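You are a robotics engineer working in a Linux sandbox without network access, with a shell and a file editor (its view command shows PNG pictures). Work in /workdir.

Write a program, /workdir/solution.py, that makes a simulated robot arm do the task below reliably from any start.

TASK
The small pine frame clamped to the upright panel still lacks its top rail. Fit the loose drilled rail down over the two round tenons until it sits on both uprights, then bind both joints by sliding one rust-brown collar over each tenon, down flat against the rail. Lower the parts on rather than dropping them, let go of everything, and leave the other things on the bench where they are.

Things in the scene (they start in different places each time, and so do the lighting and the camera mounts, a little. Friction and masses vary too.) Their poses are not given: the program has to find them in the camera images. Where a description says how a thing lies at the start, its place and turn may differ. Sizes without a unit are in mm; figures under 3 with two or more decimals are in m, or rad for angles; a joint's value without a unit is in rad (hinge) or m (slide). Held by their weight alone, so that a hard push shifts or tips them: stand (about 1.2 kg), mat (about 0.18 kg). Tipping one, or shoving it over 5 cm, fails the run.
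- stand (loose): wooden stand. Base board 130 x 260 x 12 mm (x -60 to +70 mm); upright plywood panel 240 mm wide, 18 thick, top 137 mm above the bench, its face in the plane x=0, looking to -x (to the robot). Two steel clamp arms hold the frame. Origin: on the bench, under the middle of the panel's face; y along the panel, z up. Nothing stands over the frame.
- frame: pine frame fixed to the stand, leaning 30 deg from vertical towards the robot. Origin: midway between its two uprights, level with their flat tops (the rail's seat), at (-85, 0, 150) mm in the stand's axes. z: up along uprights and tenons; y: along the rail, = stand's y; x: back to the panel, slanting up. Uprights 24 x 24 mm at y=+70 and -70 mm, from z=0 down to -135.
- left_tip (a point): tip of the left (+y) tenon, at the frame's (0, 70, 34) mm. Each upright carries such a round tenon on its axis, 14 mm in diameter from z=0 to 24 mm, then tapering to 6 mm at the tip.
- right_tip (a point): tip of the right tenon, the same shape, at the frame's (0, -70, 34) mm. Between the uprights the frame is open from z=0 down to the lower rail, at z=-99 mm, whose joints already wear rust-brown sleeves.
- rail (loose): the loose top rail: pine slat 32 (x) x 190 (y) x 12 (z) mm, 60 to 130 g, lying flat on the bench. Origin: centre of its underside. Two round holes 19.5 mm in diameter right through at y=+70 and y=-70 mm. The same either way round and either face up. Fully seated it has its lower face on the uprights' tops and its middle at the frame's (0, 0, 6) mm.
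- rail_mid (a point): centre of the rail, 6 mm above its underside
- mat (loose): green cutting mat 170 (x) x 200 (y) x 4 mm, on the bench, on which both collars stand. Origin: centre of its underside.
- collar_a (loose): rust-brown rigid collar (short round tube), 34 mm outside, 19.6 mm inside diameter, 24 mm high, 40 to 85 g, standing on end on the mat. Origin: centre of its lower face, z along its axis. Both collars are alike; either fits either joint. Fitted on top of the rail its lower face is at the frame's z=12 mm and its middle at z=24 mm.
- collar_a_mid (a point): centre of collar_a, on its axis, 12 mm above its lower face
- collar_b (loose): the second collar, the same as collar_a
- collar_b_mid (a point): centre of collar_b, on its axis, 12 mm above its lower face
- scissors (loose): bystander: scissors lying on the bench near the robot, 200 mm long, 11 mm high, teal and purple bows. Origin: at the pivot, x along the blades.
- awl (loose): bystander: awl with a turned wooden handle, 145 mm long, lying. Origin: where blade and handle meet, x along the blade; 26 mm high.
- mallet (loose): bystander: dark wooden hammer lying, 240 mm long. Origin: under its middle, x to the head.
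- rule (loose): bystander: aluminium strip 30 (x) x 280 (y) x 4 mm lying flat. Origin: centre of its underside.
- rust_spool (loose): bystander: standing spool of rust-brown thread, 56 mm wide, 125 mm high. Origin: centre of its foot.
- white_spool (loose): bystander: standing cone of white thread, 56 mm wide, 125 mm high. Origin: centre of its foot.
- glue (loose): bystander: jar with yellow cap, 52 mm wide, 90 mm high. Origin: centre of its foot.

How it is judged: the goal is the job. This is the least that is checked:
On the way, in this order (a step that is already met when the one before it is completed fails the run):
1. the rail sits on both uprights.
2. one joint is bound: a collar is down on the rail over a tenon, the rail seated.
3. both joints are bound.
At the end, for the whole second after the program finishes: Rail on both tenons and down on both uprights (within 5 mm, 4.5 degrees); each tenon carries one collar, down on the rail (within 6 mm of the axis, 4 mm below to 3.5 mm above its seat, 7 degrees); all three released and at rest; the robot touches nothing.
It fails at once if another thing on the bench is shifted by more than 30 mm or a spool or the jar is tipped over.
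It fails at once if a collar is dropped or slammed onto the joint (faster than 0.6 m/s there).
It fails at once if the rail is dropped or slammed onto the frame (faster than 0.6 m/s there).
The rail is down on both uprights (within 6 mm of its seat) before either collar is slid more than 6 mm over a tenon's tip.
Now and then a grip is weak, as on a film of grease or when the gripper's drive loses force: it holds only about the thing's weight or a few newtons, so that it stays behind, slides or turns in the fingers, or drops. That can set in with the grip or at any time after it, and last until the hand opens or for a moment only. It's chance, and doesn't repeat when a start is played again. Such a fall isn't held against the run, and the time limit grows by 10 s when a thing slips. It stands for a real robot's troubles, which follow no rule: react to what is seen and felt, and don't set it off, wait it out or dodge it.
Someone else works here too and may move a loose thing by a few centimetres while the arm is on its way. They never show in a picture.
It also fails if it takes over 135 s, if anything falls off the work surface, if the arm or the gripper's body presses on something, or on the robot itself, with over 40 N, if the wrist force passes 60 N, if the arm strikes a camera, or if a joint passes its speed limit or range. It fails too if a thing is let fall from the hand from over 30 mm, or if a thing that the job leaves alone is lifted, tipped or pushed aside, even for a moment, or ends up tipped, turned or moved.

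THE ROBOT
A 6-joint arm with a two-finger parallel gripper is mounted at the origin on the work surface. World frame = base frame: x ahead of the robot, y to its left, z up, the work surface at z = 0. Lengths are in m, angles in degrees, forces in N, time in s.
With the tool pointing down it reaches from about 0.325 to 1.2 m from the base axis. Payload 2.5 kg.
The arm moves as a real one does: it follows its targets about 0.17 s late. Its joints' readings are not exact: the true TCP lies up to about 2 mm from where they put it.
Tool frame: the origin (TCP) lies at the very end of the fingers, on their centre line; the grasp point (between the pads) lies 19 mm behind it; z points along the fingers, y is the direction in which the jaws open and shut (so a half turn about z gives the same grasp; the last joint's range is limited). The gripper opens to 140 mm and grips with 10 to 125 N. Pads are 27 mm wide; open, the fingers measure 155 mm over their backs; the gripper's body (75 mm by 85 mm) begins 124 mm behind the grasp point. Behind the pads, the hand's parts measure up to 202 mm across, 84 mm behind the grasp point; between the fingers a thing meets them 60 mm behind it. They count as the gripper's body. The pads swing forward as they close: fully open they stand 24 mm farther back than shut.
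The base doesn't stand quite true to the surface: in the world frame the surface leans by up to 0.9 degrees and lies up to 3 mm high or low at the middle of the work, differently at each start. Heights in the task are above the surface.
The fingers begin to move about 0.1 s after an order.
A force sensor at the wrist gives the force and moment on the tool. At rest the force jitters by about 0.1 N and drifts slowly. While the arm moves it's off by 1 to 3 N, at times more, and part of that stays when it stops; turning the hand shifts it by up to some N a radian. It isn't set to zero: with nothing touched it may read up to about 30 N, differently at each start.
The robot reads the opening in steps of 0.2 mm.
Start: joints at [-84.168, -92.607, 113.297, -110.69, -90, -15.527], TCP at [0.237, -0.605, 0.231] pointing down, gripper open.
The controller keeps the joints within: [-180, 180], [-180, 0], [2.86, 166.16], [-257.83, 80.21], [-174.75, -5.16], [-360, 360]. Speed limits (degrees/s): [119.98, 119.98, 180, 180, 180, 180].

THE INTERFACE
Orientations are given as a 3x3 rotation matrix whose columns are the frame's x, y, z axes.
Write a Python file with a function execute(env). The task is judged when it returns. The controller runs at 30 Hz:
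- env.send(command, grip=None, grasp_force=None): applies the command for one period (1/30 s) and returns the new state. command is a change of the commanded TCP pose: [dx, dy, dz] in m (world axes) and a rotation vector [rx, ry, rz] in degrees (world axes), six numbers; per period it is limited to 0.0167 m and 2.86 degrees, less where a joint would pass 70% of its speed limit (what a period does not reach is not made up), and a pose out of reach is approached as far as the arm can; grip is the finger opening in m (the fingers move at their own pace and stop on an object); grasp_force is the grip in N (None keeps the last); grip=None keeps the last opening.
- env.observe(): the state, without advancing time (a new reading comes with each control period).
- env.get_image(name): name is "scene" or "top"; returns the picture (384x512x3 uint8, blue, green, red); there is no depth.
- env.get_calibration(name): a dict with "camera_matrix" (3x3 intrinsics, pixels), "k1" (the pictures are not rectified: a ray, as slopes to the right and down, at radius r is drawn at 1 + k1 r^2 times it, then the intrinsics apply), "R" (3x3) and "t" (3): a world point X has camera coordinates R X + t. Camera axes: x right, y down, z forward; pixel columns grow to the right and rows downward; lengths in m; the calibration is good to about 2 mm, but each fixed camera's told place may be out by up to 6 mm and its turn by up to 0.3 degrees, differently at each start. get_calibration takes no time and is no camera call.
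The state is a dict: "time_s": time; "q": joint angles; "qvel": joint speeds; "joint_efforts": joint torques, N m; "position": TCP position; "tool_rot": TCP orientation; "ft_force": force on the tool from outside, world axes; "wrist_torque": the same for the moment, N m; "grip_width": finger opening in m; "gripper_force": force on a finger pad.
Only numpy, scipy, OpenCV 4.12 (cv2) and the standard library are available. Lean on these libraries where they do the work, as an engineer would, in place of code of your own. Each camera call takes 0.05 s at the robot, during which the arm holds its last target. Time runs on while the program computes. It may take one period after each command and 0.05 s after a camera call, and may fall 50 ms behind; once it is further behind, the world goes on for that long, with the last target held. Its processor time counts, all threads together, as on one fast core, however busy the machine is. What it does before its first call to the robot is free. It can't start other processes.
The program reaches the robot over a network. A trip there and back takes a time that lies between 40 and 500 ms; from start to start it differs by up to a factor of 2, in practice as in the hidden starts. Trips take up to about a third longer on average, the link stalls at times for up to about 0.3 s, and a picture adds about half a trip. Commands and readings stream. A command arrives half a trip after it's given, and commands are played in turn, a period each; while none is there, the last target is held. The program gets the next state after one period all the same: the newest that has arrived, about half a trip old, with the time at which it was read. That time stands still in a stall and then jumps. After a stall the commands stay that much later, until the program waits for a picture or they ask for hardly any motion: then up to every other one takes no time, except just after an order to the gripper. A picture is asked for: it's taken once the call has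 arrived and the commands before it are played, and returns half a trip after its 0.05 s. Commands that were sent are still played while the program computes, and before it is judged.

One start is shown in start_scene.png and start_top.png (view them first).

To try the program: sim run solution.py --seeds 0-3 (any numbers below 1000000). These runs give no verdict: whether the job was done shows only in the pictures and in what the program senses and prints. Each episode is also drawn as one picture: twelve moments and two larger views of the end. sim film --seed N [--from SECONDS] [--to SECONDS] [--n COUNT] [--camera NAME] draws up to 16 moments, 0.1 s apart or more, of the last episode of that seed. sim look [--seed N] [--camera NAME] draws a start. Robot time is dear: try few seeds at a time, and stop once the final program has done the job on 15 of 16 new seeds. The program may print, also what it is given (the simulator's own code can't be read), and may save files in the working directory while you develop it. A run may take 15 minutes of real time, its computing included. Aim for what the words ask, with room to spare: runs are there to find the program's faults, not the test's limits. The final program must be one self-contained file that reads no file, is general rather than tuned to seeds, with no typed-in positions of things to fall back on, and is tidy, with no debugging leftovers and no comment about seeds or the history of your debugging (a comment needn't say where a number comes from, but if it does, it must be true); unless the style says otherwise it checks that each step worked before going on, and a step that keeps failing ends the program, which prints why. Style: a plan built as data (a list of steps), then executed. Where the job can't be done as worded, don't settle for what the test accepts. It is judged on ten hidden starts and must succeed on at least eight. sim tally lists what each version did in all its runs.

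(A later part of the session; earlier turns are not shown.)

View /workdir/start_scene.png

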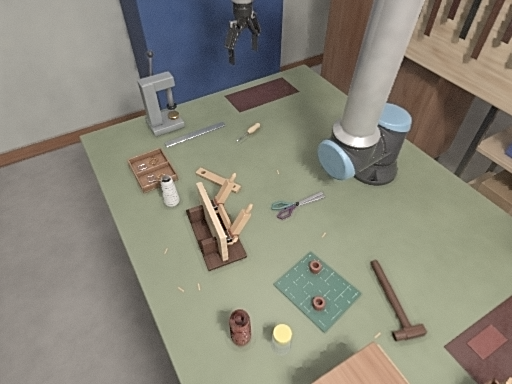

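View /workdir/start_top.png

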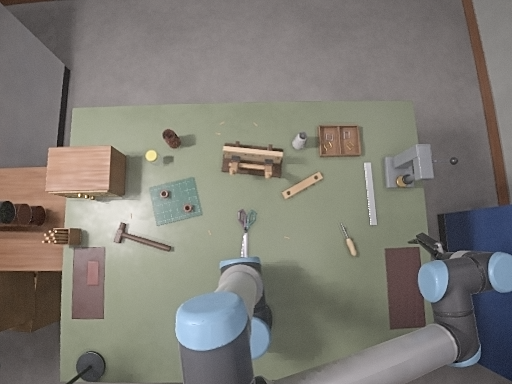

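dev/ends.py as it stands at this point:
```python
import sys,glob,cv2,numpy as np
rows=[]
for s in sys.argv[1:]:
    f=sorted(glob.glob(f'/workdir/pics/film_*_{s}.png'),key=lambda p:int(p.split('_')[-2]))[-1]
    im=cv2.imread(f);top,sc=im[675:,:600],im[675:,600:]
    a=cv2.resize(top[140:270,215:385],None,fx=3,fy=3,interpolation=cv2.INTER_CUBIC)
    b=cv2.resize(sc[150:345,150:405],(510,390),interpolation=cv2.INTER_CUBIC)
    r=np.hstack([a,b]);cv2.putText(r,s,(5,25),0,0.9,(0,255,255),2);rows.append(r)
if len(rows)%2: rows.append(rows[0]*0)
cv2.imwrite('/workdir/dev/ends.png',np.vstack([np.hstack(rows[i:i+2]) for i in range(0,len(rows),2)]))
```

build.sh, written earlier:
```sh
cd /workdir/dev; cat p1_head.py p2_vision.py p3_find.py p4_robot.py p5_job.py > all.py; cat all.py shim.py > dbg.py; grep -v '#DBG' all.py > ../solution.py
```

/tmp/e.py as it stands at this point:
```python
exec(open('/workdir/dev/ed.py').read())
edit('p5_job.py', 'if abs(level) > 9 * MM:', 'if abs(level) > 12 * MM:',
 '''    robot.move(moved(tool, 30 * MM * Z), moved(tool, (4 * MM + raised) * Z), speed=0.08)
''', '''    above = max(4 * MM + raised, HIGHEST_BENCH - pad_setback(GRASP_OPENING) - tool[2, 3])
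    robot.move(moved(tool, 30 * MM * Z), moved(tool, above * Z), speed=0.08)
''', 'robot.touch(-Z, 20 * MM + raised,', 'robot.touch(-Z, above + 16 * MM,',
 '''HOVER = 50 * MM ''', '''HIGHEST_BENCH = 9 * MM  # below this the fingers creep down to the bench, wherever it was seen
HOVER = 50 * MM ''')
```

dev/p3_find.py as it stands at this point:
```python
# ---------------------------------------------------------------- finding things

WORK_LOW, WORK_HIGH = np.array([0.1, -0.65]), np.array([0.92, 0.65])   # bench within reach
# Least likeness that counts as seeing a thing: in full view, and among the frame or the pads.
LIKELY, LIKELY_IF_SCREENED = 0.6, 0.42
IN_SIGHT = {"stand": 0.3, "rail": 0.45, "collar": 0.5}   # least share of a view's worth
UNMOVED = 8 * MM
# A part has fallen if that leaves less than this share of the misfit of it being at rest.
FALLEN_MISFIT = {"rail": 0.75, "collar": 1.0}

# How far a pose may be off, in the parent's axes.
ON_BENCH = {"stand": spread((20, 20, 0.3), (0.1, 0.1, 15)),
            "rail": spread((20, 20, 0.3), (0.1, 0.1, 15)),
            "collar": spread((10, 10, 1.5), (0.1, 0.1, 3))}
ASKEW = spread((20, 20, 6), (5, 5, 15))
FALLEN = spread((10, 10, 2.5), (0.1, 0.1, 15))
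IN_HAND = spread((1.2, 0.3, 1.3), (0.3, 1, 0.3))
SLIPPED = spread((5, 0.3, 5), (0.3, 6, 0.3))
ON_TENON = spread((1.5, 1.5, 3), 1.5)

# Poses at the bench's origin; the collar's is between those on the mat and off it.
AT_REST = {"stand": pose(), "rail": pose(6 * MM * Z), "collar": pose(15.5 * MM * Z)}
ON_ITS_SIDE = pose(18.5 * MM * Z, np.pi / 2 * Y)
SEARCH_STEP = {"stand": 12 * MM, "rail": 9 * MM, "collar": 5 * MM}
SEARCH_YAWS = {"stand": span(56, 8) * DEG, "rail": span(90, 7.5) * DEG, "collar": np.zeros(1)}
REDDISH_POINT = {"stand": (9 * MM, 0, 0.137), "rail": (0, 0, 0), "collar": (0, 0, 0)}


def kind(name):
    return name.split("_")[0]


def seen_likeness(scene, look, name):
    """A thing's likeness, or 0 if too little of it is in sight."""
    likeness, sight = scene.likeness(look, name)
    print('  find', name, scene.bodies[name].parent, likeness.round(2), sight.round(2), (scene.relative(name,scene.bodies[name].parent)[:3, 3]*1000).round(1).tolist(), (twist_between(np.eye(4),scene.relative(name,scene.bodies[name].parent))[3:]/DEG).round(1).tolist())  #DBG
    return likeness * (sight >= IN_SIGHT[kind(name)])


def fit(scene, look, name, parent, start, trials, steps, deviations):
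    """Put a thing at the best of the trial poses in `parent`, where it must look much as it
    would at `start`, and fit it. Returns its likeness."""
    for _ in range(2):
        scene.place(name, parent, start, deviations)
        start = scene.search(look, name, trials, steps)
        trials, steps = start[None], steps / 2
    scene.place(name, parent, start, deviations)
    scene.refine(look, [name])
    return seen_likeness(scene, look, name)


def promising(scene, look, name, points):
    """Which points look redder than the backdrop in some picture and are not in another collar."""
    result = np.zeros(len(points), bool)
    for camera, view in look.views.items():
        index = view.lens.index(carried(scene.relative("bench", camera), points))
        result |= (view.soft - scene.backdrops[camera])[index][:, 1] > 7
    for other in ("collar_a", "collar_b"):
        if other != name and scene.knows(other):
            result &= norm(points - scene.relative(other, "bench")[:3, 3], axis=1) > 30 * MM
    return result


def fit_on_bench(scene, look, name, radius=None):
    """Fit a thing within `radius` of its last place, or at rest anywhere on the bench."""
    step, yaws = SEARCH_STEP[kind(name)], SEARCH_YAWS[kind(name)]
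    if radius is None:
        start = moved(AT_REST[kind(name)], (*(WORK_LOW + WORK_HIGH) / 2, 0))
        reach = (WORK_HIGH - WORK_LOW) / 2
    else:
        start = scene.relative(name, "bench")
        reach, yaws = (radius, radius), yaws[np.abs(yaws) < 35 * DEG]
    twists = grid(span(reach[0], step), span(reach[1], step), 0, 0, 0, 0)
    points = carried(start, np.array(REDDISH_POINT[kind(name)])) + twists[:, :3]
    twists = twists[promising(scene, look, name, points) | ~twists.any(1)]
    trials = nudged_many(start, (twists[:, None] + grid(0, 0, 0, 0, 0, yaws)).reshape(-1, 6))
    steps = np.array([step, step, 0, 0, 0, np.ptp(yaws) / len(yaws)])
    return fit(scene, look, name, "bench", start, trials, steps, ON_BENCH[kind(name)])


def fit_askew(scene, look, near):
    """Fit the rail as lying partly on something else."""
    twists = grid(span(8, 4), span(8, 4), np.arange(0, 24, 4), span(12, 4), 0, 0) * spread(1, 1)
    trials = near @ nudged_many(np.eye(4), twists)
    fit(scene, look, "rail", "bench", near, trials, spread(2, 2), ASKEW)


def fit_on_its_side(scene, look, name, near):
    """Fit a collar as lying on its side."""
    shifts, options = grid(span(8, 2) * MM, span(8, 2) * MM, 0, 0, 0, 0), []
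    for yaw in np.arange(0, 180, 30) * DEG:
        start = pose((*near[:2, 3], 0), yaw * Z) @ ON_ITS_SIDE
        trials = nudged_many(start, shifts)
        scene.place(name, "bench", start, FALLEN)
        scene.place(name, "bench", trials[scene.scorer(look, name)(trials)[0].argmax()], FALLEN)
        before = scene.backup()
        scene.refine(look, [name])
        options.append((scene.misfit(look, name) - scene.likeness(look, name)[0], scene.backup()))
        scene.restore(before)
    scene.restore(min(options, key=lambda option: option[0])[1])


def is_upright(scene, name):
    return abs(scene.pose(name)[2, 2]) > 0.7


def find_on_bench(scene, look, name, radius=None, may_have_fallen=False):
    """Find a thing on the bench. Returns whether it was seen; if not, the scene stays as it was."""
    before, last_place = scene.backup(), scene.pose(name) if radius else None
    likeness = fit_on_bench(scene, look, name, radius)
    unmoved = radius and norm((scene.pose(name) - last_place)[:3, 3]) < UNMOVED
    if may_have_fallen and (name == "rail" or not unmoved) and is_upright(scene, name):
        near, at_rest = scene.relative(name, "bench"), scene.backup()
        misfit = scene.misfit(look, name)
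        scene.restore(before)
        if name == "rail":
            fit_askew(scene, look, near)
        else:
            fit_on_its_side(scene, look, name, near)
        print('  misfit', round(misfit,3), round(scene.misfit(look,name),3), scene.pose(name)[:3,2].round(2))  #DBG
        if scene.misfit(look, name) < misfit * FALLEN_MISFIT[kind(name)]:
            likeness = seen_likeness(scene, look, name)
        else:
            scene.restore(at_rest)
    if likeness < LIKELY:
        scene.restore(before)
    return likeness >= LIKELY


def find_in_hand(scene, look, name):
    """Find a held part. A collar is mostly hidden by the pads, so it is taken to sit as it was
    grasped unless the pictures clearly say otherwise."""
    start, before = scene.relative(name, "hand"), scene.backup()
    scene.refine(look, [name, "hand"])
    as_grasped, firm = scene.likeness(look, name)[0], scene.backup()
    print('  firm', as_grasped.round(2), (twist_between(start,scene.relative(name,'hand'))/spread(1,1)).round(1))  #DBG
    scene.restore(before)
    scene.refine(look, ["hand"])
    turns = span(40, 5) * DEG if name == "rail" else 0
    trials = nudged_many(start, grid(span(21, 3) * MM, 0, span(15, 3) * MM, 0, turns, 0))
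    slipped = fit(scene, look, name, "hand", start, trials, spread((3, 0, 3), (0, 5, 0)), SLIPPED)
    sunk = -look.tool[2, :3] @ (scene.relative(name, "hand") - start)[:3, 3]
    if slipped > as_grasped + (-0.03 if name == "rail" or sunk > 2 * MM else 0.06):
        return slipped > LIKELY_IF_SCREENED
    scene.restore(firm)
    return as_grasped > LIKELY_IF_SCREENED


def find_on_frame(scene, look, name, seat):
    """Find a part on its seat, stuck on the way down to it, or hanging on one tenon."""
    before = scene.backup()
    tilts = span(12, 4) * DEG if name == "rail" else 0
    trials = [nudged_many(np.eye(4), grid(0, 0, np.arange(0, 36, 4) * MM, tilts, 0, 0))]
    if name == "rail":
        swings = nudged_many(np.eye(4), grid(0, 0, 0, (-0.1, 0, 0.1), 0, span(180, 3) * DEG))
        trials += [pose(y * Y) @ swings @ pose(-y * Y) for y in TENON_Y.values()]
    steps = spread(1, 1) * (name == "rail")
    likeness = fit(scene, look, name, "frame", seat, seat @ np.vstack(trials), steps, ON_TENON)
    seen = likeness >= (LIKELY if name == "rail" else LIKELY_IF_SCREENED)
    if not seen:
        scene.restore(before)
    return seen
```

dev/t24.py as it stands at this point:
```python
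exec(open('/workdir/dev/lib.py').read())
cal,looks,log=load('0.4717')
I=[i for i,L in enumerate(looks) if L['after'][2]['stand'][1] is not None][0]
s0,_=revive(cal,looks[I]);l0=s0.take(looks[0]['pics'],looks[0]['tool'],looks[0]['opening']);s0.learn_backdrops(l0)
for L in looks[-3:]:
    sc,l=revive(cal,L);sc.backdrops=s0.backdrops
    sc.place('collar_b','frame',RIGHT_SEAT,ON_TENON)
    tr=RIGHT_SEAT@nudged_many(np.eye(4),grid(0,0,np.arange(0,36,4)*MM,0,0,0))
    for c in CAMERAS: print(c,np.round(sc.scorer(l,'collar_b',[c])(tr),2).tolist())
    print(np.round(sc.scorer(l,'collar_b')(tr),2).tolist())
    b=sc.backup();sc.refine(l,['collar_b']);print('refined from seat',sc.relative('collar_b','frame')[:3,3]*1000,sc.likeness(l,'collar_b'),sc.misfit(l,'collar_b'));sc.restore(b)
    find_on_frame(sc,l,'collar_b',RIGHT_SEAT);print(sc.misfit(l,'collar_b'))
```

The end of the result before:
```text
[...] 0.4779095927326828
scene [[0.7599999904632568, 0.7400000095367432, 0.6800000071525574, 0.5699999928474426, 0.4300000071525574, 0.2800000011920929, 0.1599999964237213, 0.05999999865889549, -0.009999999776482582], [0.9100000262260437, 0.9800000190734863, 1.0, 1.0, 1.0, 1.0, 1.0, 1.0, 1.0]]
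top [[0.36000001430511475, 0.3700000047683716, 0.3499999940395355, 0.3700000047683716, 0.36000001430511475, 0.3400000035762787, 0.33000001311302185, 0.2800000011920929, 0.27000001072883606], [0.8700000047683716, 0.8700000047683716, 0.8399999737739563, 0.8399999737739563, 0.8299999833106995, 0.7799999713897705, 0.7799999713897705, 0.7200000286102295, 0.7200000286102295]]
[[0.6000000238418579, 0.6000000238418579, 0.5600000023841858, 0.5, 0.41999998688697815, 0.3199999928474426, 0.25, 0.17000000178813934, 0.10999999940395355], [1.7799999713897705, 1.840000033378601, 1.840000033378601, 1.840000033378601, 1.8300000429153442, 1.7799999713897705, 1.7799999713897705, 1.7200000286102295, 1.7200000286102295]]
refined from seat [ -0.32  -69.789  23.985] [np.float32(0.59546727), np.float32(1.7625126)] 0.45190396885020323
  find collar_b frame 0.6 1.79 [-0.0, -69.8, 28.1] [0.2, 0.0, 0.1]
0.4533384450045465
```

```bash
cd /workdir && cat > /tmp/e.py <<'EOF'
exec(open('/workdir/dev/ed.py').read())
edit('p3_find.py', '''    """Find a part on its seat, stuck on the way down to it, or hanging on one tenon."""
    before = scene.backup()
''', '''    """Find a part on its seat or, if that fits clearly better, stuck on the way down to it or
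    hanging on one tenon."""
    before = scene.backup()
    scene.place(name, "frame", seat, ON_TENON)
    scene.refine(look, [name])
    as_seated, on_seat = seen_likeness(scene, look, name), scene.backup()
    scene.restore(before)
''', '''    seen = likeness >= (LIKELY if name''', '''    if likeness < as_seated + 0.04:
        likeness = as_seated
        scene.restore(on_seat)
    seen = likeness >= (LIKELY if name''')
EOF
python3 /tmp/e.py && sh dev/build.sh && cat > dev/t25.py <<'EOF'
import io,contextlib
exec(open('/workdir/dev/lib.py').read())
# every recorded look at the frame: is a part reported seated exactly when it is there?
SE=dict(rail=RAIL_SEAT,collar_a=LEFT_SEAT,collar_b=RIGHT_SEAT)
for f in sorted(glob.glob('/workdir/dev/rec/0*.pkl')):
    tag=os.path.basename(f)[:-4];cal,looks,log=load(tag)
    I=[i for i,L in enumerate(looks) if L['after'][2]['stand'][1] is not None]
    if not I: continue
    s0,_=revive(cal,looks[I[0]]);l0=s0.take(looks[0]['pics'],looks[0]['tool'],looks[0]['opening']);s0.learn_backdrops(l0)
    out=tag;done=set();prev=None
    for L in looks[I[0]+1:]:
        for n,seat in SE.items():
            if L['before'][2][n][0]=='frame' and n not in done and len(L['pics'])==2:
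                done.add(n);sc,l=revive(cal,L);sc.backdrops=s0.backdrops
                with contextlib.redirect_stdout(io.StringIO()):
                    ok=find_on_frame(sc,l,n,seat) and is_seated(sc,n,seat)
                    z=(inv(seat)@sc.relative(n,'frame'))[2,3]*1000 if sc.knows(n) else np.nan
                    neg=''
                    if prev is not None:
                        s2,l2=revive(cal,prev);s2.backdrops=s0.backdrops;s2.forget(n)
                        neg=bool(find_on_frame(s2,l2,n,seat) and is_seated(s2,n,seat))
                out+=' | %s %s z%.1f empty->%s'%(n,bool(ok),z,neg)
        if all(L['after'][2][n][0]!='hand' for n in SE) and L['opening']>.06 and len(L['pics'])==2: prev=L
    print(out)
EOF
python3 dev/t24.py | grep "find\|refined"; python3 dev/t25.py
```

```text
refined from seat [ -1.994 -70.72   25.211] [np.float32(0.6863968), np.float32(1.7312627)] 0.6417916614637562
  find collar_b frame 0.69 1.73 [-2.0, -70.7, 25.2] [-0.2, -0.6, -0.3]
  find collar_b frame 0.69 1.73 [-2.0, -70.7, 25.2] [-0.2, -0.6, -0.3]
refined from seat [ -2.068 -70.98   24.957] [np.float32(0.696532), np.float32(1.7750125)] 0.4739155451958107
  find collar_b frame 0.7 1.78 [-2.1, -71.0, 25.0] [-0.1, -0.6, -0.2]
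  find collar_b frame 0.65 1.81 [-2.3, -71.4, 31.0] [0.4, -0.8, -0.0]
refined from seat [ -0.32  -69.789  23.985] [np.float32(0.59546727), np.float32(1.7625126)] 0.45190396885020323
  find collar_b frame 0.6 1.76 [-0.3, -69.8, 24.0] [-0.1, -0.0, 0.0]
  find collar_b frame 0.6 1.79 [-0.0, -69.8, 28.1] [0.2, 0.0, 0.1]
0.4276 | rail True z1.1 empty->False | collar_a True z-0.6 empty->False | collar_b True z0.2 empty->False
0.4321 | rail True z-0.1 empty->False | collar_a True z-1.4 empty->False | collar_b True z-1.0 empty->False
0.4444 | rail True z0.8 empty->False | collar_a True z0.6 empty->False | collar_b True z0.3 empty->False
0.4479 | rail True z0.9 empty->False | collar_a True z0.9 empty->False | collar_b True z-0.8 empty->False
0.4484 | rail True z-0.3 empty->False | collar_a True z0.4 empty->False | collar_b True z-0.3 empty->False
Traceback (most recent call last):
  File "/workdir/dev/t25.py", line 9, in <module>
    s0,_=revive(cal,looks[I[0]]);l0=s0.take(looks[0]['pics'],looks[0]['tool'],looks[0]['opening']);s0.learn_backdrops(l0)
                                                                                                   ~~~~~~~~~~~~~~~~~~^^^^
  File "<string>", line 656, in learn_backdrops
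  File "<string>", line 537, in _in_camera
  File "<string>", line 507, in relative
  File "<string>", line 504, in pose
  File "<string>", line 47, in nudged
  File "<string>", line 34, in pose
cv2.error: OpenCV(4.12.0) /io/opencv/modules/calib3d/src/calibration_base.cpp:131: error: (-2:Unspecified error) in function 'void cv::Rodrigues(cv::InputArray, cv::OutputArray, cv::OutputArray)'
> Input matrix must be 1x3 or 3x1 for a rotation vector, or 3x3 for a rotation matrix:
>     '((srcSz == Size(3, 1) || srcSz == Size(1, 3)) && srccn == 1) || (srcSz == Size(1, 1) && srccn == 3) || (srcSz == Size(3, 3) && srccn == 1)'
> where
>     'srcSz' is [1 x 0]
```

```bash
cd /workdir && sed -i "s/    if not I: continue/    if not I or len(looks[0]['after'][0])!=54: continue/" dev/t25.py && python3 dev/t25.py
```

```text
0.4276 | rail True z1.1 empty->False | collar_a True z-0.6 empty->False | collar_b True z0.2 empty->False
0.4321 | rail True z-0.1 empty->False | collar_a True z-1.4 empty->False | collar_b True z-1.0 empty->False
0.4444 | rail True z0.8 empty->False | collar_a True z0.6 empty->False | collar_b True z0.3 empty->False
0.4479 | rail True z0.9 empty->False | collar_a True z0.9 empty->False | collar_b True z-0.8 empty->False
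0.4484 | rail True z-0.3 empty->False | collar_a True z0.4 empty->False | collar_b True z-0.3 empty->False
0.4571 | rail True z1.0 empty->False | collar_a True z0.2 empty->False | collar_b True z0.3 empty->False
0.4607 | rail True z0.9 empty->False | collar_a True z-1.1 empty->False | collar_b True z-0.8 empty->False
0.4717 | rail True z0.8 empty->False | collar_a True z0.3 empty->False | collar_b True z1.2 empty->False
0.4738 | rail True z0.8 empty->False | collar_a True z1.5 empty->False | collar_b True z0.5 empty->False
0.4743 | rail True z1.7 empty->False | collar_a True z0.9 empty->False
0.4765 | rail True z0.6 empty->False | collar_a True z-0.6 empty->False | collar_b True z-0.4 empty->False
0.4774 | rail True z1.9 empty->False | collar_a True z0.1 empty->False | collar_b True z0.6 empty->False
0.4789 | rail True z1.0 empty->False | collar_a True z0.4 empty->False | collar_b True z1.0 empty->False
0.4832 | rail True z1.5 empty->False | collar_a True z0.1 empty->False | collar_b True z1.4 empty->False
0.4833 | rail True z0.4 empty->False | collar_a True z-1.1 empty->False | collar_b True z-1.1 empty->False
0.4878 | rail True z0.6 empty->False | collar_a True z-1.0 empty->False
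```

```bash
cd /workdir && awk 'length>100 {print FNR": "$0}' solution.py; md5sum solution.py; sim run solution.py --seeds 300-307 | grep -v ": done"; python3 dev/ends.py 300 301 302 303 304 305 306 307
```

View /workdir/dev/ends.png

```text
686f32cfe8cd1207cc21a13a5717d153  solution.py
seed 300: ran (86.16 s, 7.65 s of it while the program computed)
  peaks (forces smoothed over 0.04 s; joint_speed as a share of its limit): {'wrist_N': 22.69, 'joint_speed': 0.59}; upsets: ['rail was moved 15 mm at 13.8 s']
  printed:
    The rail and both collars were seen on their seats.
seed 301: ran (89.98 s, 7.49 s of it while the program computed)
  peaks (forces smoothed over 0.04 s; joint_speed as a share of its limit): {'wrist_N': 34.43, 'joint_speed': 0.59}; upsets: ['rail was moved 23 mm at 3.1 s']
  printed:
    The rail and both collars were seen on their seats.
seed 302: ran (94.94 s, 8.05 s of it while the program computed)
  peaks (forces smoothed over 0.04 s; joint_speed as a share of its limit): {'wrist_N': 22.03, 'joint_speed': 0.59}; upsets: ['rail was moved 35 mm at 7.4 s']
  printed:
     29.7 s  pick (rail) failed: rail has slipped
    The rail and both collars were seen on their seats.
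seed 303: ran (74.78 s, 7.51 s of it while the program computed)
  peaks (forces smoothed over 0.04 s; joint_speed as a share of its limit): {'wrist_N': 23.79, 'joint_speed': 0.58}
  printed:
    The rail and both collars were seen on their seats.
seed 304: ran (78.97 s, 7.55 s of it while the program computed)
  peaks (forces smoothed over 0.04 s; joint_speed as a share of its limit): {'wrist_N': 34.07, 'joint_speed': 0.59}
  printed:
    The rail and both collars were seen on their seats.
seed 305: ran (87.91 s, 7.49 s of it while the program computed)
  peaks (forces smoothed over 0.04 s; joint_speed as a share of its limit): {'wrist_N': 23.22, 'joint_speed': 0.59}; upsets: ['rail was moved 32 mm at 2.7 s']
  printed:
    The rail and both collars were seen on their seats.
seed 306: ran (87.08 s, 8.21 s of it while the program computed)
  peaks (forces smoothed over 0.04 s; joint_speed as a share of its limit): {'wrist_N': 40.69, 'joint_speed': 0.59}; upsets: ['rail was moved 31 mm at 6.6 s']
  printed:
     26.5 s  pick (rail) failed: rail has slipped
    The rail and both collars were seen on their seats.
seed 307: ran (87.75 s, 7.98 s of it while the program computed)
  peaks (forces smoothed over 0.04 s; joint_speed as a share of its limit): {'wrist_N': 36.34, 'joint_speed': 0.59}
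  printed:
     27.4 s  pick (rail) failed: rail has slipped
    The rail and both collars were seen on their seats.
seed 300 drawn, picture: /workdir/pics/film_69_300.png
seed 301 drawn, picture: /workdir/pics/film_69_301.png
seed 302 drawn, picture: /workdir/pics/film_69_302.png
seed 303 drawn, picture: /workdir/pics/film_69_303.png
seed 304 drawn, picture: /workdir/pics/film_69_304.png
seed 305 drawn, picture: /workdir/pics/film_69_305.png
seed 306 drawn, picture: /workdir/pics/film_69_306.png
seed 307 drawn, picture: /workdir/pics/film_69_307.png
8 run
```

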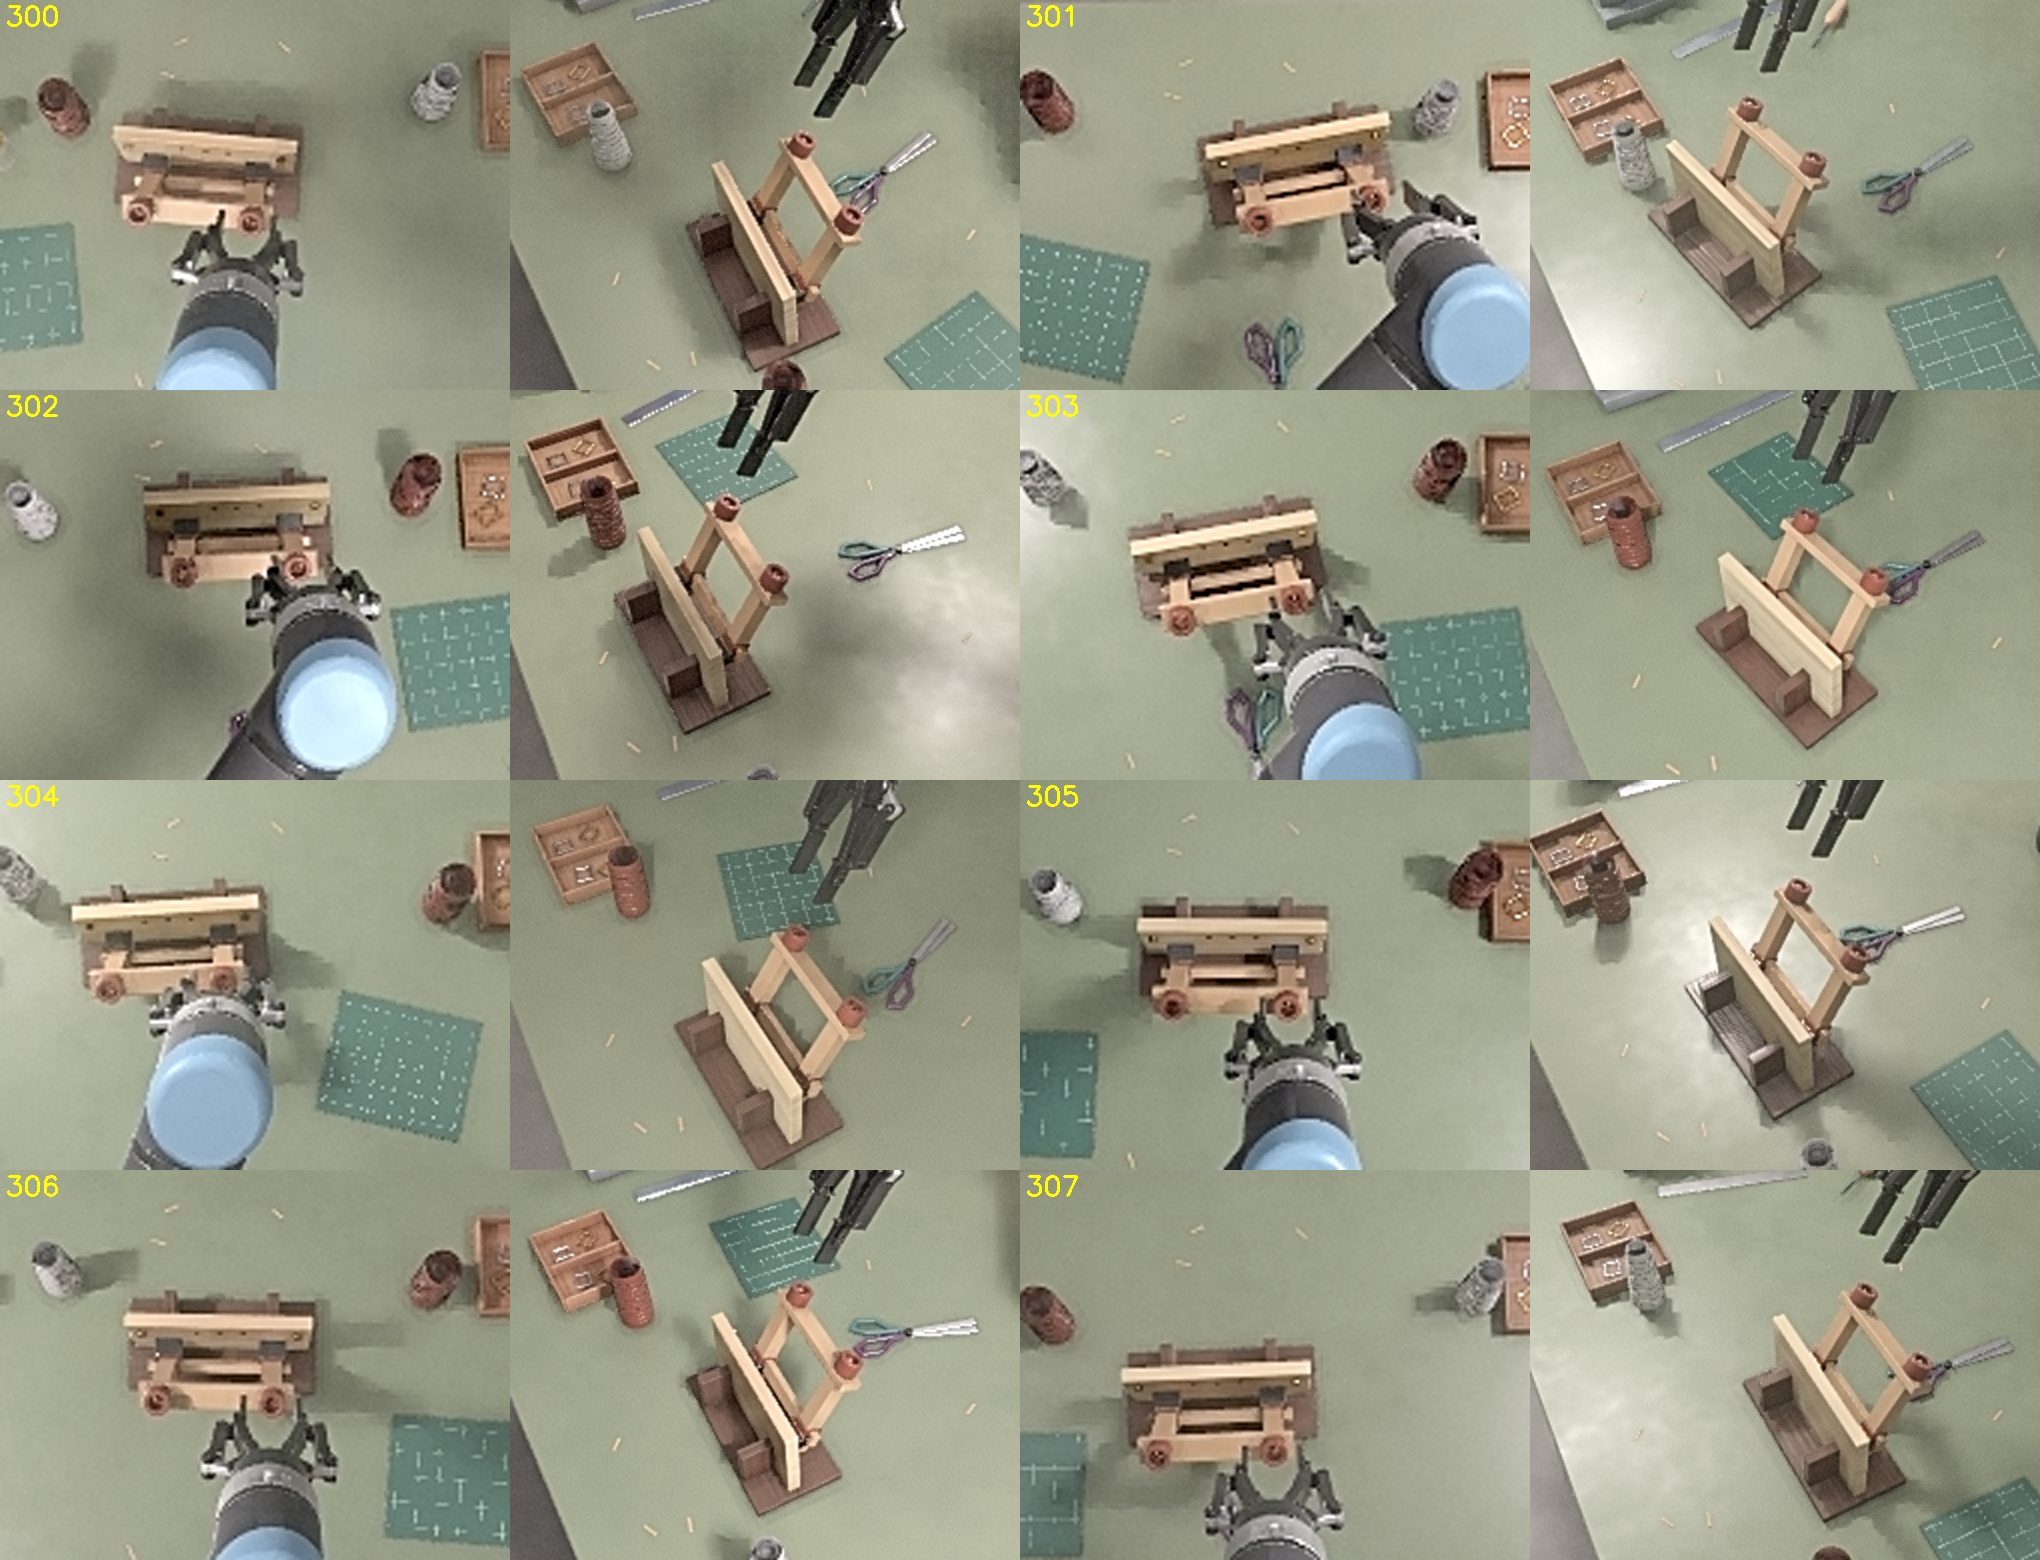

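```bash
cd /workdir && sim film --seed 306 --from 23.5 --to 33 --n 16 --camera scene; sim run solution.py --seeds 308-315 | grep -v ": done"; python3 dev/ends.py 308 309 310 311 312 313 314 315; sim tally | tail -6; cp $(ls -t pics/part_*_306.png | head -1) dev/a.png
```

View /workdir/dev/ends.png

View /workdir/dev/a.png

```text
picture: /workdir/pics/part_5_306.png
seed 308: ran (82.66 s, 7.66 s of it while the program computed)
  peaks (forces smoothed over 0.04 s; joint_speed as a share of its limit): {'wrist_N': 25.54, 'joint_speed': 0.59}; upsets: ['rail was moved 21 mm at 6.9 s']
  printed:
    The rail and both collars were seen on their seats.
seed 309: ran (88.12 s, 7.77 s of it while the program computed)
  peaks (forces smoothed over 0.04 s; joint_speed as a share of its limit): {'wrist_N': 24.06, 'joint_speed': 0.59}
  printed:
    The rail and both collars were seen on their seats.
seed 310: ran (79.09 s, 7.52 s of it while the program computed)
  peaks (forces smoothed over 0.04 s; joint_speed as a share of its limit): {'wrist_N': 35.64, 'joint_speed': 0.59}
  printed:
    The rail and both collars were seen on their seats.
seed 311: ran (103.17 s, 7.52 s of it while the program computed)
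  peaks (forces smoothed over 0.04 s; joint_speed as a share of its limit): {'wrist_N': 31.9, 'joint_speed': 0.58}
  printed:
     29.4 s  pick (rail) failed: rail has slipped
    The rail and both collars were seen on their seats.
seed 312: ran (83.96 s, 7.81 s of it while the program computed)
  peaks (forces smoothed over 0.04 s; joint_speed as a share of its limit): {'wrist_N': 31.9, 'joint_speed': 0.59}; upsets: ['rail was moved 31 mm at 13.2 s']
  printed:
     65.2 s  pick (collar_b) failed: collar_b has slipped
    The rail and both collars were seen on their seats.
seed 313: ran (98.57 s, 9.26 s of it while the program computed)
  peaks (forces smoothed over 0.04 s; joint_speed as a share of its limit): {'wrist_N': 25.73, 'joint_speed': 0.58}; upsets: ['rail was moved 16 mm at 2.9 s']
  printed:
     33.5 s  line_up (rail) failed: rail has slipped
    The rail and both collars were seen on their seats.
seed 314: ran (78.99 s, 7.55 s of it while the program computed)
  peaks (forces smoothed over 0.04 s; joint_speed as a share of its limit): {'wrist_N': 22.74, 'joint_speed': 0.57}; upsets: ['rail was moved 18 mm at 12.3 s']
  printed:
    The rail and both collars were seen on their seats.
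seed 315: ran (86.19 s, 7.32 s of it while the program computed)
  peaks (forces smoothed over 0.04 s; joint_speed as a share of its limit): {'wrist_N': 30.11, 'joint_speed': 0.59}
  printed:
    The rail and both collars were seen on their seats.
seed 308 drawn, picture: /workdir/pics/film_77_308.png
seed 309 drawn, picture: /workdir/pics/film_77_309.png
seed 310 drawn, picture: /workdir/pics/film_77_310.png
seed 311 drawn, picture: /workdir/pics/film_77_311.png
seed 312 drawn, picture: /workdir/pics/film_77_312.png
seed 313 drawn, picture: /workdir/pics/film_77_313.png
seed 314 drawn, picture: /workdir/pics/film_77_314.png
seed 315 drawn, picture: /workdir/pics/film_77_315.png
8 run
version 16, dev/s2.py: 1 runs, on seeds 4; peak wrist force 27 N, highest fall 2 mm, largest shift of a thing to be left alone 0 mm
version 17, dev/dbg.py: 1 runs, on seeds 9; peak wrist force 35 N, highest fall 0 mm, largest shift of a thing to be left alone 0 mm
version 18, solution.py: 12 runs, on seeds 200-211; peak wrist force 65 N, highest fall 0 mm, largest shift of a thing to be left alone 0 mm
version 19, dev/dbg.py: 1 runs, on seeds 210; peak wrist force 86 N, highest fall 0 mm, largest shift of a thing to be left alone 0 mm
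version 20, dev/dbg.py: 2 runs, on seeds 210-211; peak wrist force 33 N, highest fall 0 mm, largest shift of a thing to be left alone 0 mm
version 21, solution.py as it stands: 16 runs, on seeds 300-315; peak wrist force 41 N, highest fall 120 mm, largest shift of a thing to be left alone 0 mm
```

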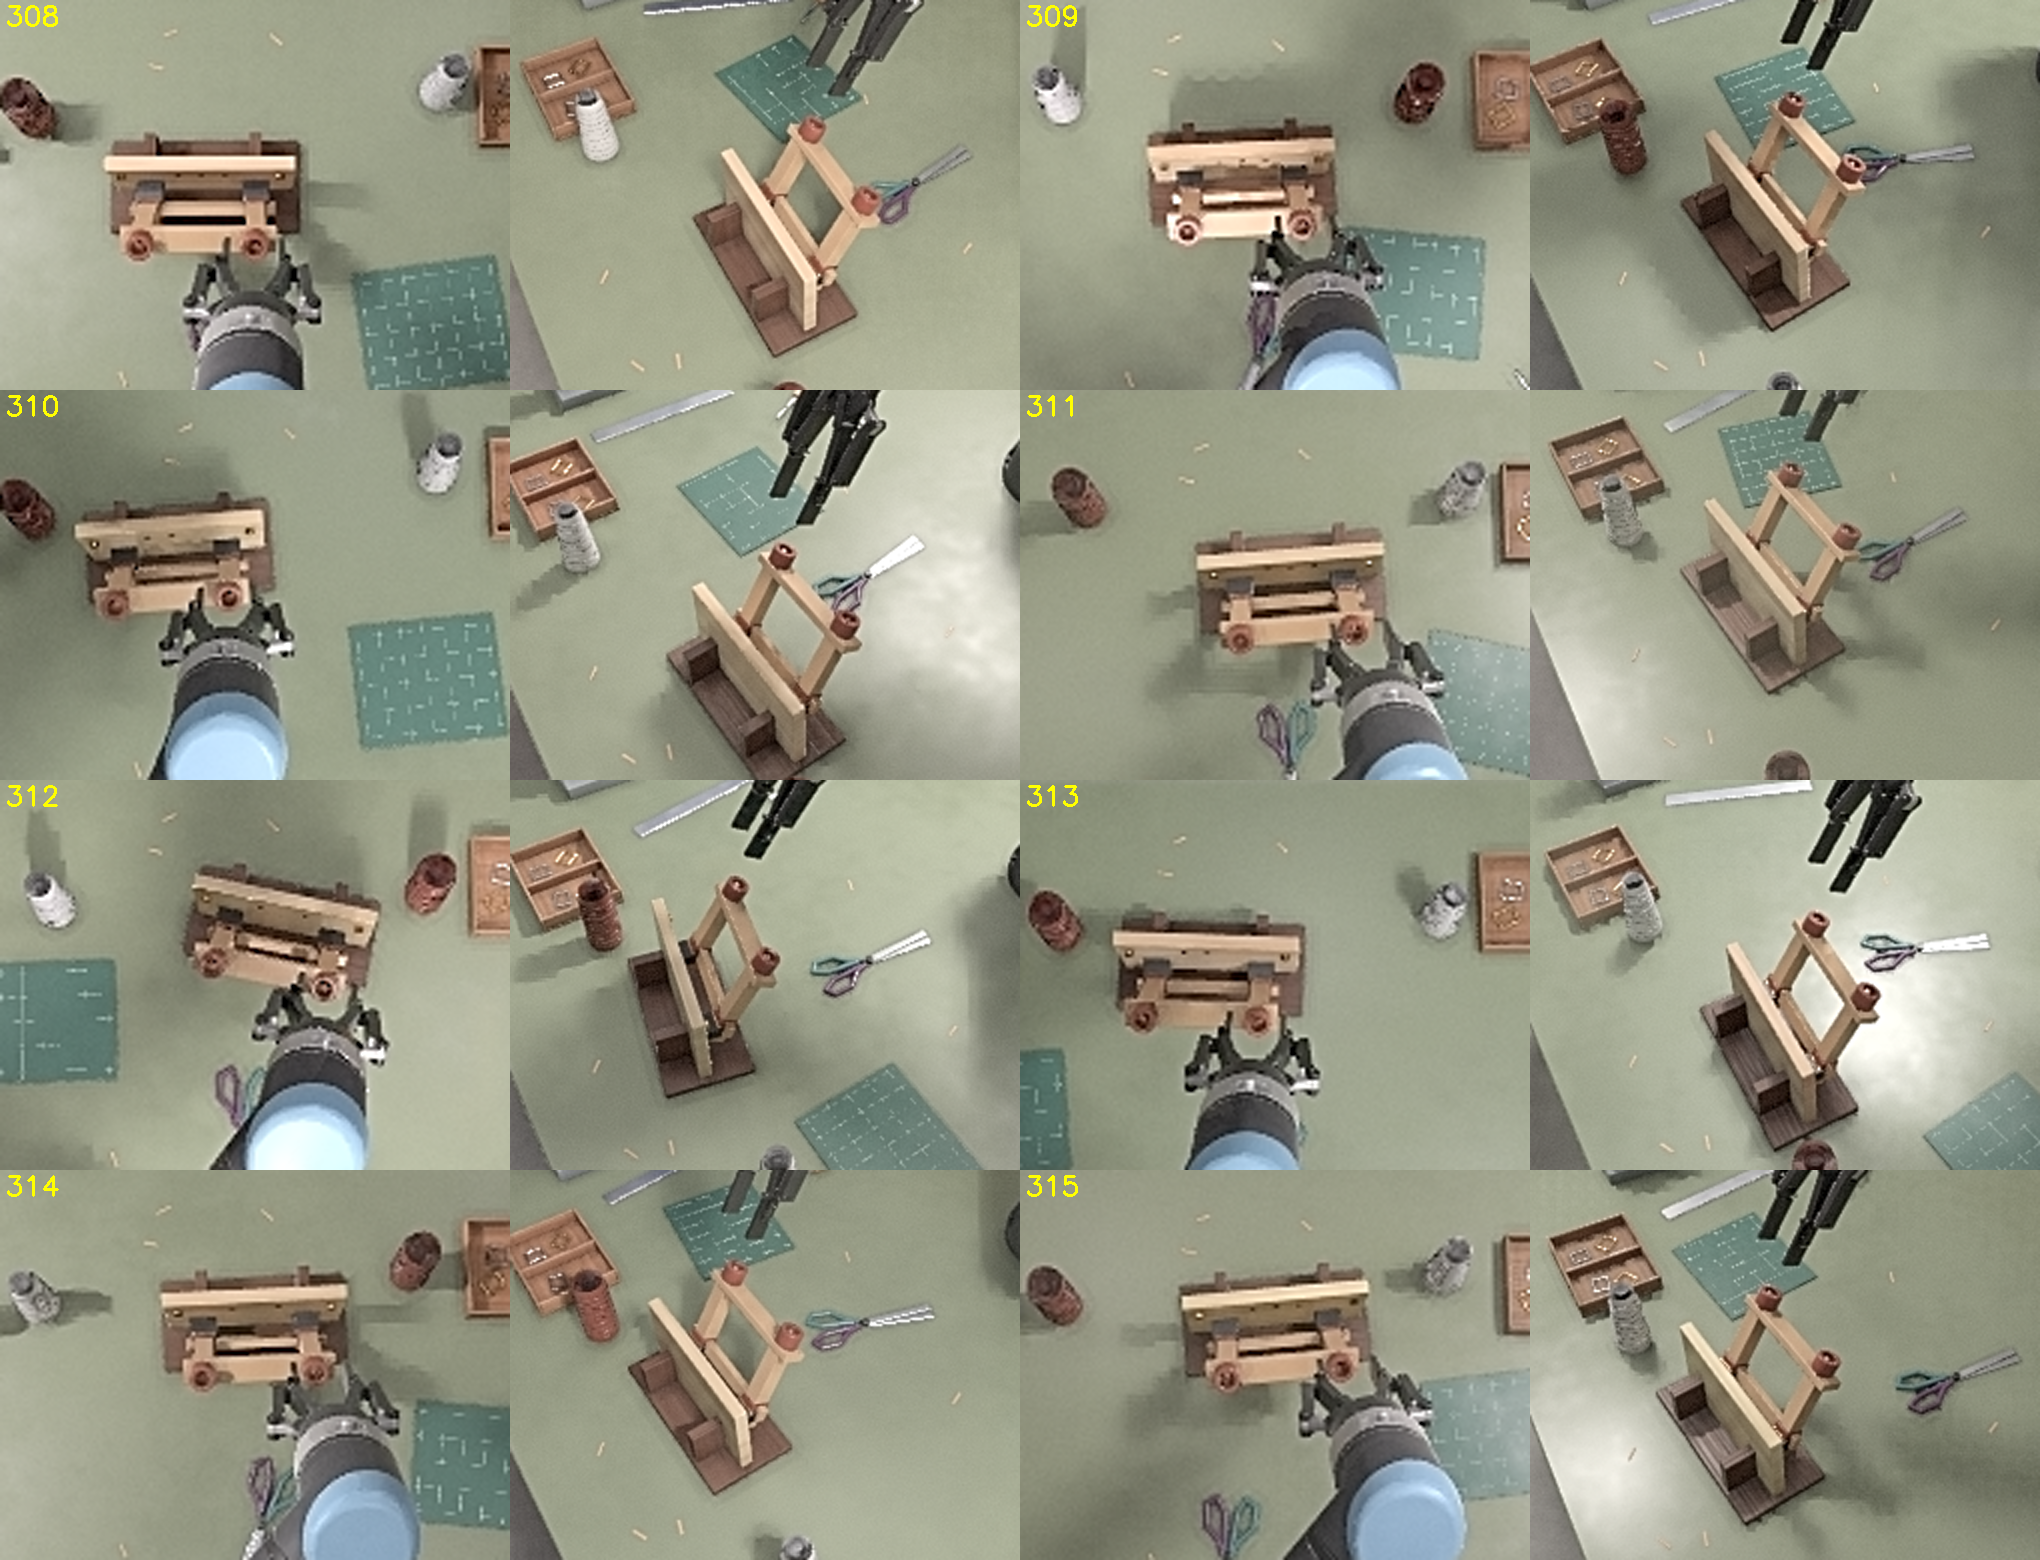

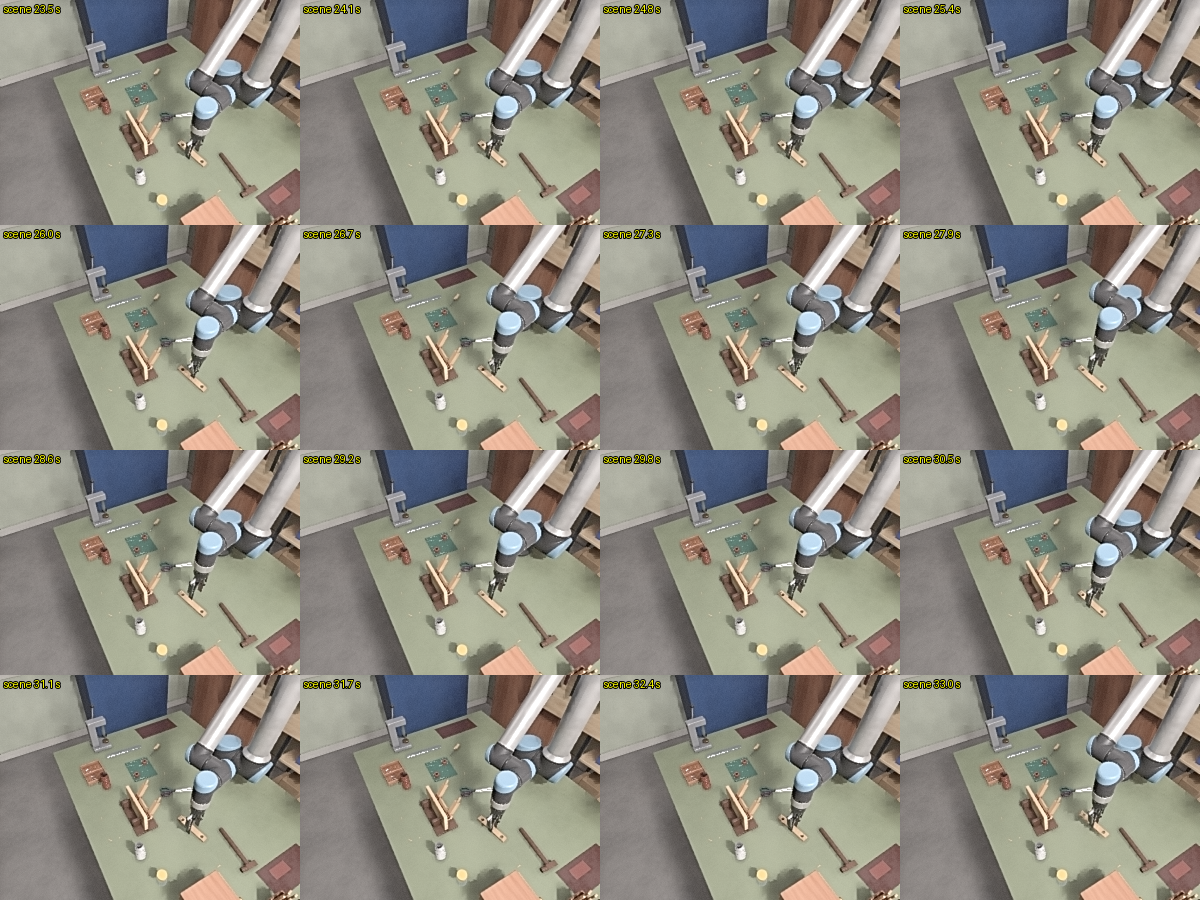

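```bash
cd /workdir && sim film --seed 313 --from 28.5 --to 33 --n 16 --camera scene; cp $(ls -t pics/part_*_313.png | head -1) dev/a.png; sim run dev/dbg.py --seeds 313 | grep "seed\|peaks\|tag\|failed\|firm\|hand\|width\|bench error\|seen"; sim run dev/dbg.py --seeds 306-307 | grep "seed\|peaks\|tag\|failed\|firm\|hand\|width\|bench error\|seen"
```

View /workdir/dev/a.png

```text
picture: /workdir/pics/part_6_313.png
seed 313: ran (84.48 s, 7.96 s of it while the program computed)
  peaks (forces smoothed over 0.04 s; joint_speed as a share of its limit): {'wrist_N': 25.67, 'joint_speed': 0.58}; upsets: ['rail was moved 16 mm at 2.9 s']
    tag 0.4666
      bench error 2.5
      width 0.031144 14.961617588996887
      firm 0.82 [ 0.  -0.   0.3 -0.1  0.2 -0.2]
      find rail hand 0.82 1.6 [0.1, -0.0, -2.7] [-127.4, -126.9, 0.4]
      width 0.033663 14.796074573969236
      firm 0.7 [ 0.2 -0.1 -0.4 -0.  -0.6 -0. ]
      find collar_a hand 0.69 1.29 [1.1, -0.1, -6.8] [177.1, -0.0, 31.9]
      width 0.033663 14.599304769508308
      firm 0.72 [ 0.6 -0.  -0.1  0.  -0.1  0. ]
      find collar_b hand 0.74 1.39 [4.0, -0.1, -4.6] [-180.0, -0.0, -1.9]
    The rail and both collars were seen on their seats.
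seed 313 drawn, picture: /workdir/pics/film_78_313.png
seed 306: ran (81.23 s, 7.87 s of it while the program computed)
  peaks (forces smoothed over 0.04 s; joint_speed as a share of its limit): {'wrist_N': 38.0, 'joint_speed': 0.59}; upsets: ['rail was moved 31 mm at 6.7 s']
    tag 0.4772
      bench error 4.3
      width 0.031144 15.106748789548874
      firm 0.85 [ 0.4 -0.  -0.2 -0.1 -0.6  0.2]
      find rail hand 0.85 1.59 [1.0, -0.0, -3.4] [126.6, 127.0, 0.9]
      width 0.033434 14.551669301845322
      firm 0.69 [-0.2 -0.   0.2 -0.  -0.1  0. ]
      find collar_a hand 0.69 1.33 [-0.3, -0.0, -3.6] [179.9, 0.0, 4.3]
      width 0.033434 14.583683713999562
      firm 0.7 [ 0.  -0.  -0.2  0.  -0.1  0. ]
      find collar_b hand 0.71 1.36 [0.9, -0.0, -5.2] [-179.9, 0.0, -6.7]
    The rail and both collars were seen on their seats.
seed 307: ran (81.51 s, 7.91 s of it while the program computed)
  peaks (forces smoothed over 0.04 s; joint_speed as a share of its limit): {'wrist_N': 31.64, 'joint_speed': 0.59}
    tag 0.4867
      bench error 3.7
      width 0.031144 15.063693523406982
      firm 0.83 [-0.4  0.  -0.1  0.1  0.4  0.1]
      find rail hand 0.83 1.63 [-1.0, 0.0, -3.3] [-126.9, -127.0, 0.5]
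      width 0.033205 14.572712940716883
      firm 0.74 [-0.1 -0.  -0.1  0.   0.2  0. ]
      find collar_a hand 0.74 1.36 [1.2, -0.0, -5.0] [180.0, 0.0, -3.4]
      width 0.033434 14.555108869972173
      firm 0.75 [-0.2 -0.  -0.3 -0.   0.1  0. ]
      find collar_b hand 0.75 1.42 [0.7, -0.0, -4.4] [179.9, 0.0, -7.0]
    The rail and both collars were seen on their seats.
seed 306 drawn, picture: /workdir/pics/film_80_306.png
seed 307 drawn, picture: /workdir/pics/film_80_307.png
```

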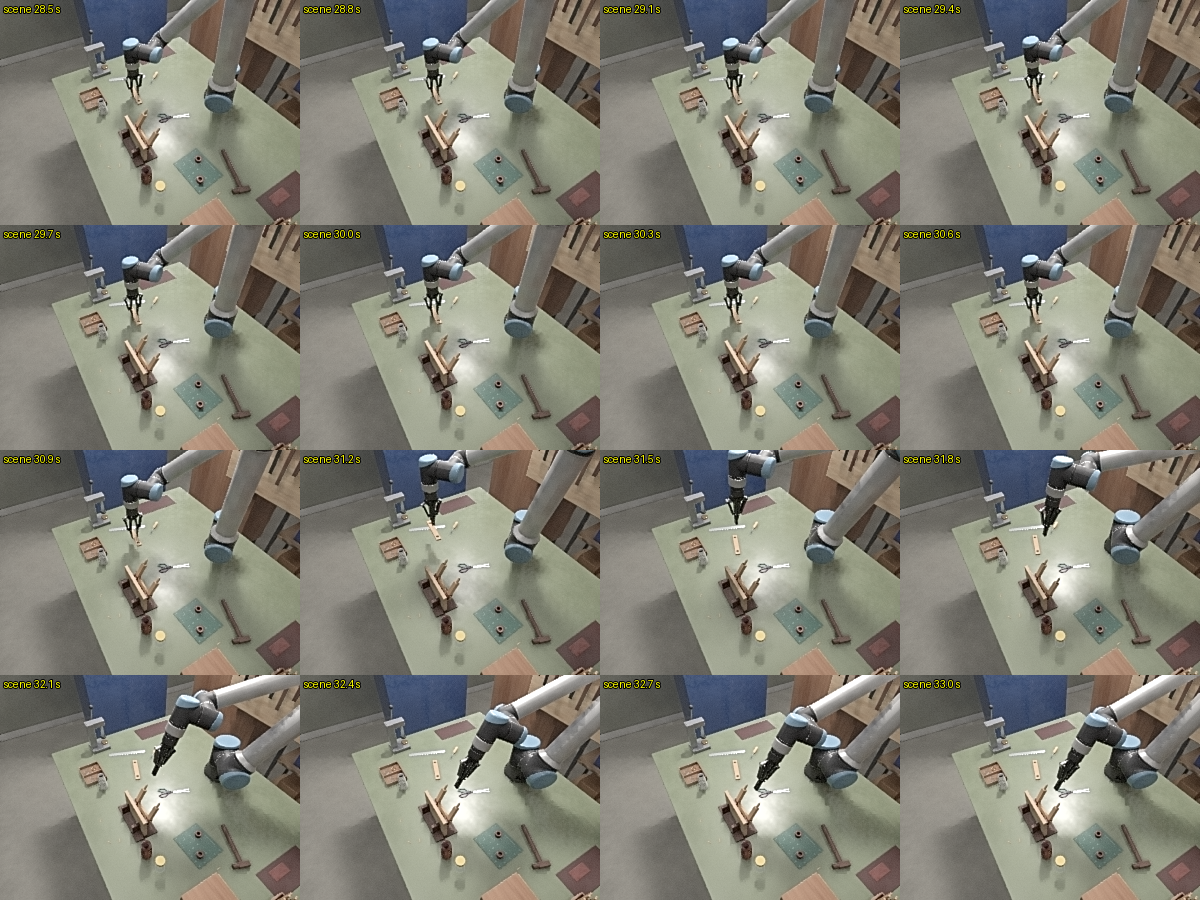

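```bash
cd /workdir && md5sum solution.py; grep -c -i "seed\|#DBG\|pickle" solution.py; grep -n "^import\|^from" solution.py; sim tally | tail -3
```

```text
686f32cfe8cd1207cc21a13a5717d153  solution.py
0
8:from collections import deque
9:from collections.abc import Callable
10:from dataclasses import dataclass, field, replace
11:from itertools import combinations, product
13:import cv2
14:import numpy as np
15:from numpy.linalg import inv, norm
16:from scipy.ndimage import uniform_filter1d
17:from scipy.spatial import ConvexHull
18:from scipy.spatial.transform import Rotation
version 20, dev/dbg.py: 2 runs, on seeds 210-211; peak wrist force 33 N, highest fall 0 mm, largest shift of a thing to be left alone 0 mm
version 21, solution.py as it stands: 16 runs, on seeds 300-315; peak wrist force 41 N, highest fall 120 mm, largest shift of a thing to be left alone 0 mm
version 22, dev/dbg.py: 3 runs, on seeds 306-307,313; peak wrist force 38 N, highest fall 0 mm, largest shift of a thing to be left alone 0 mm
```

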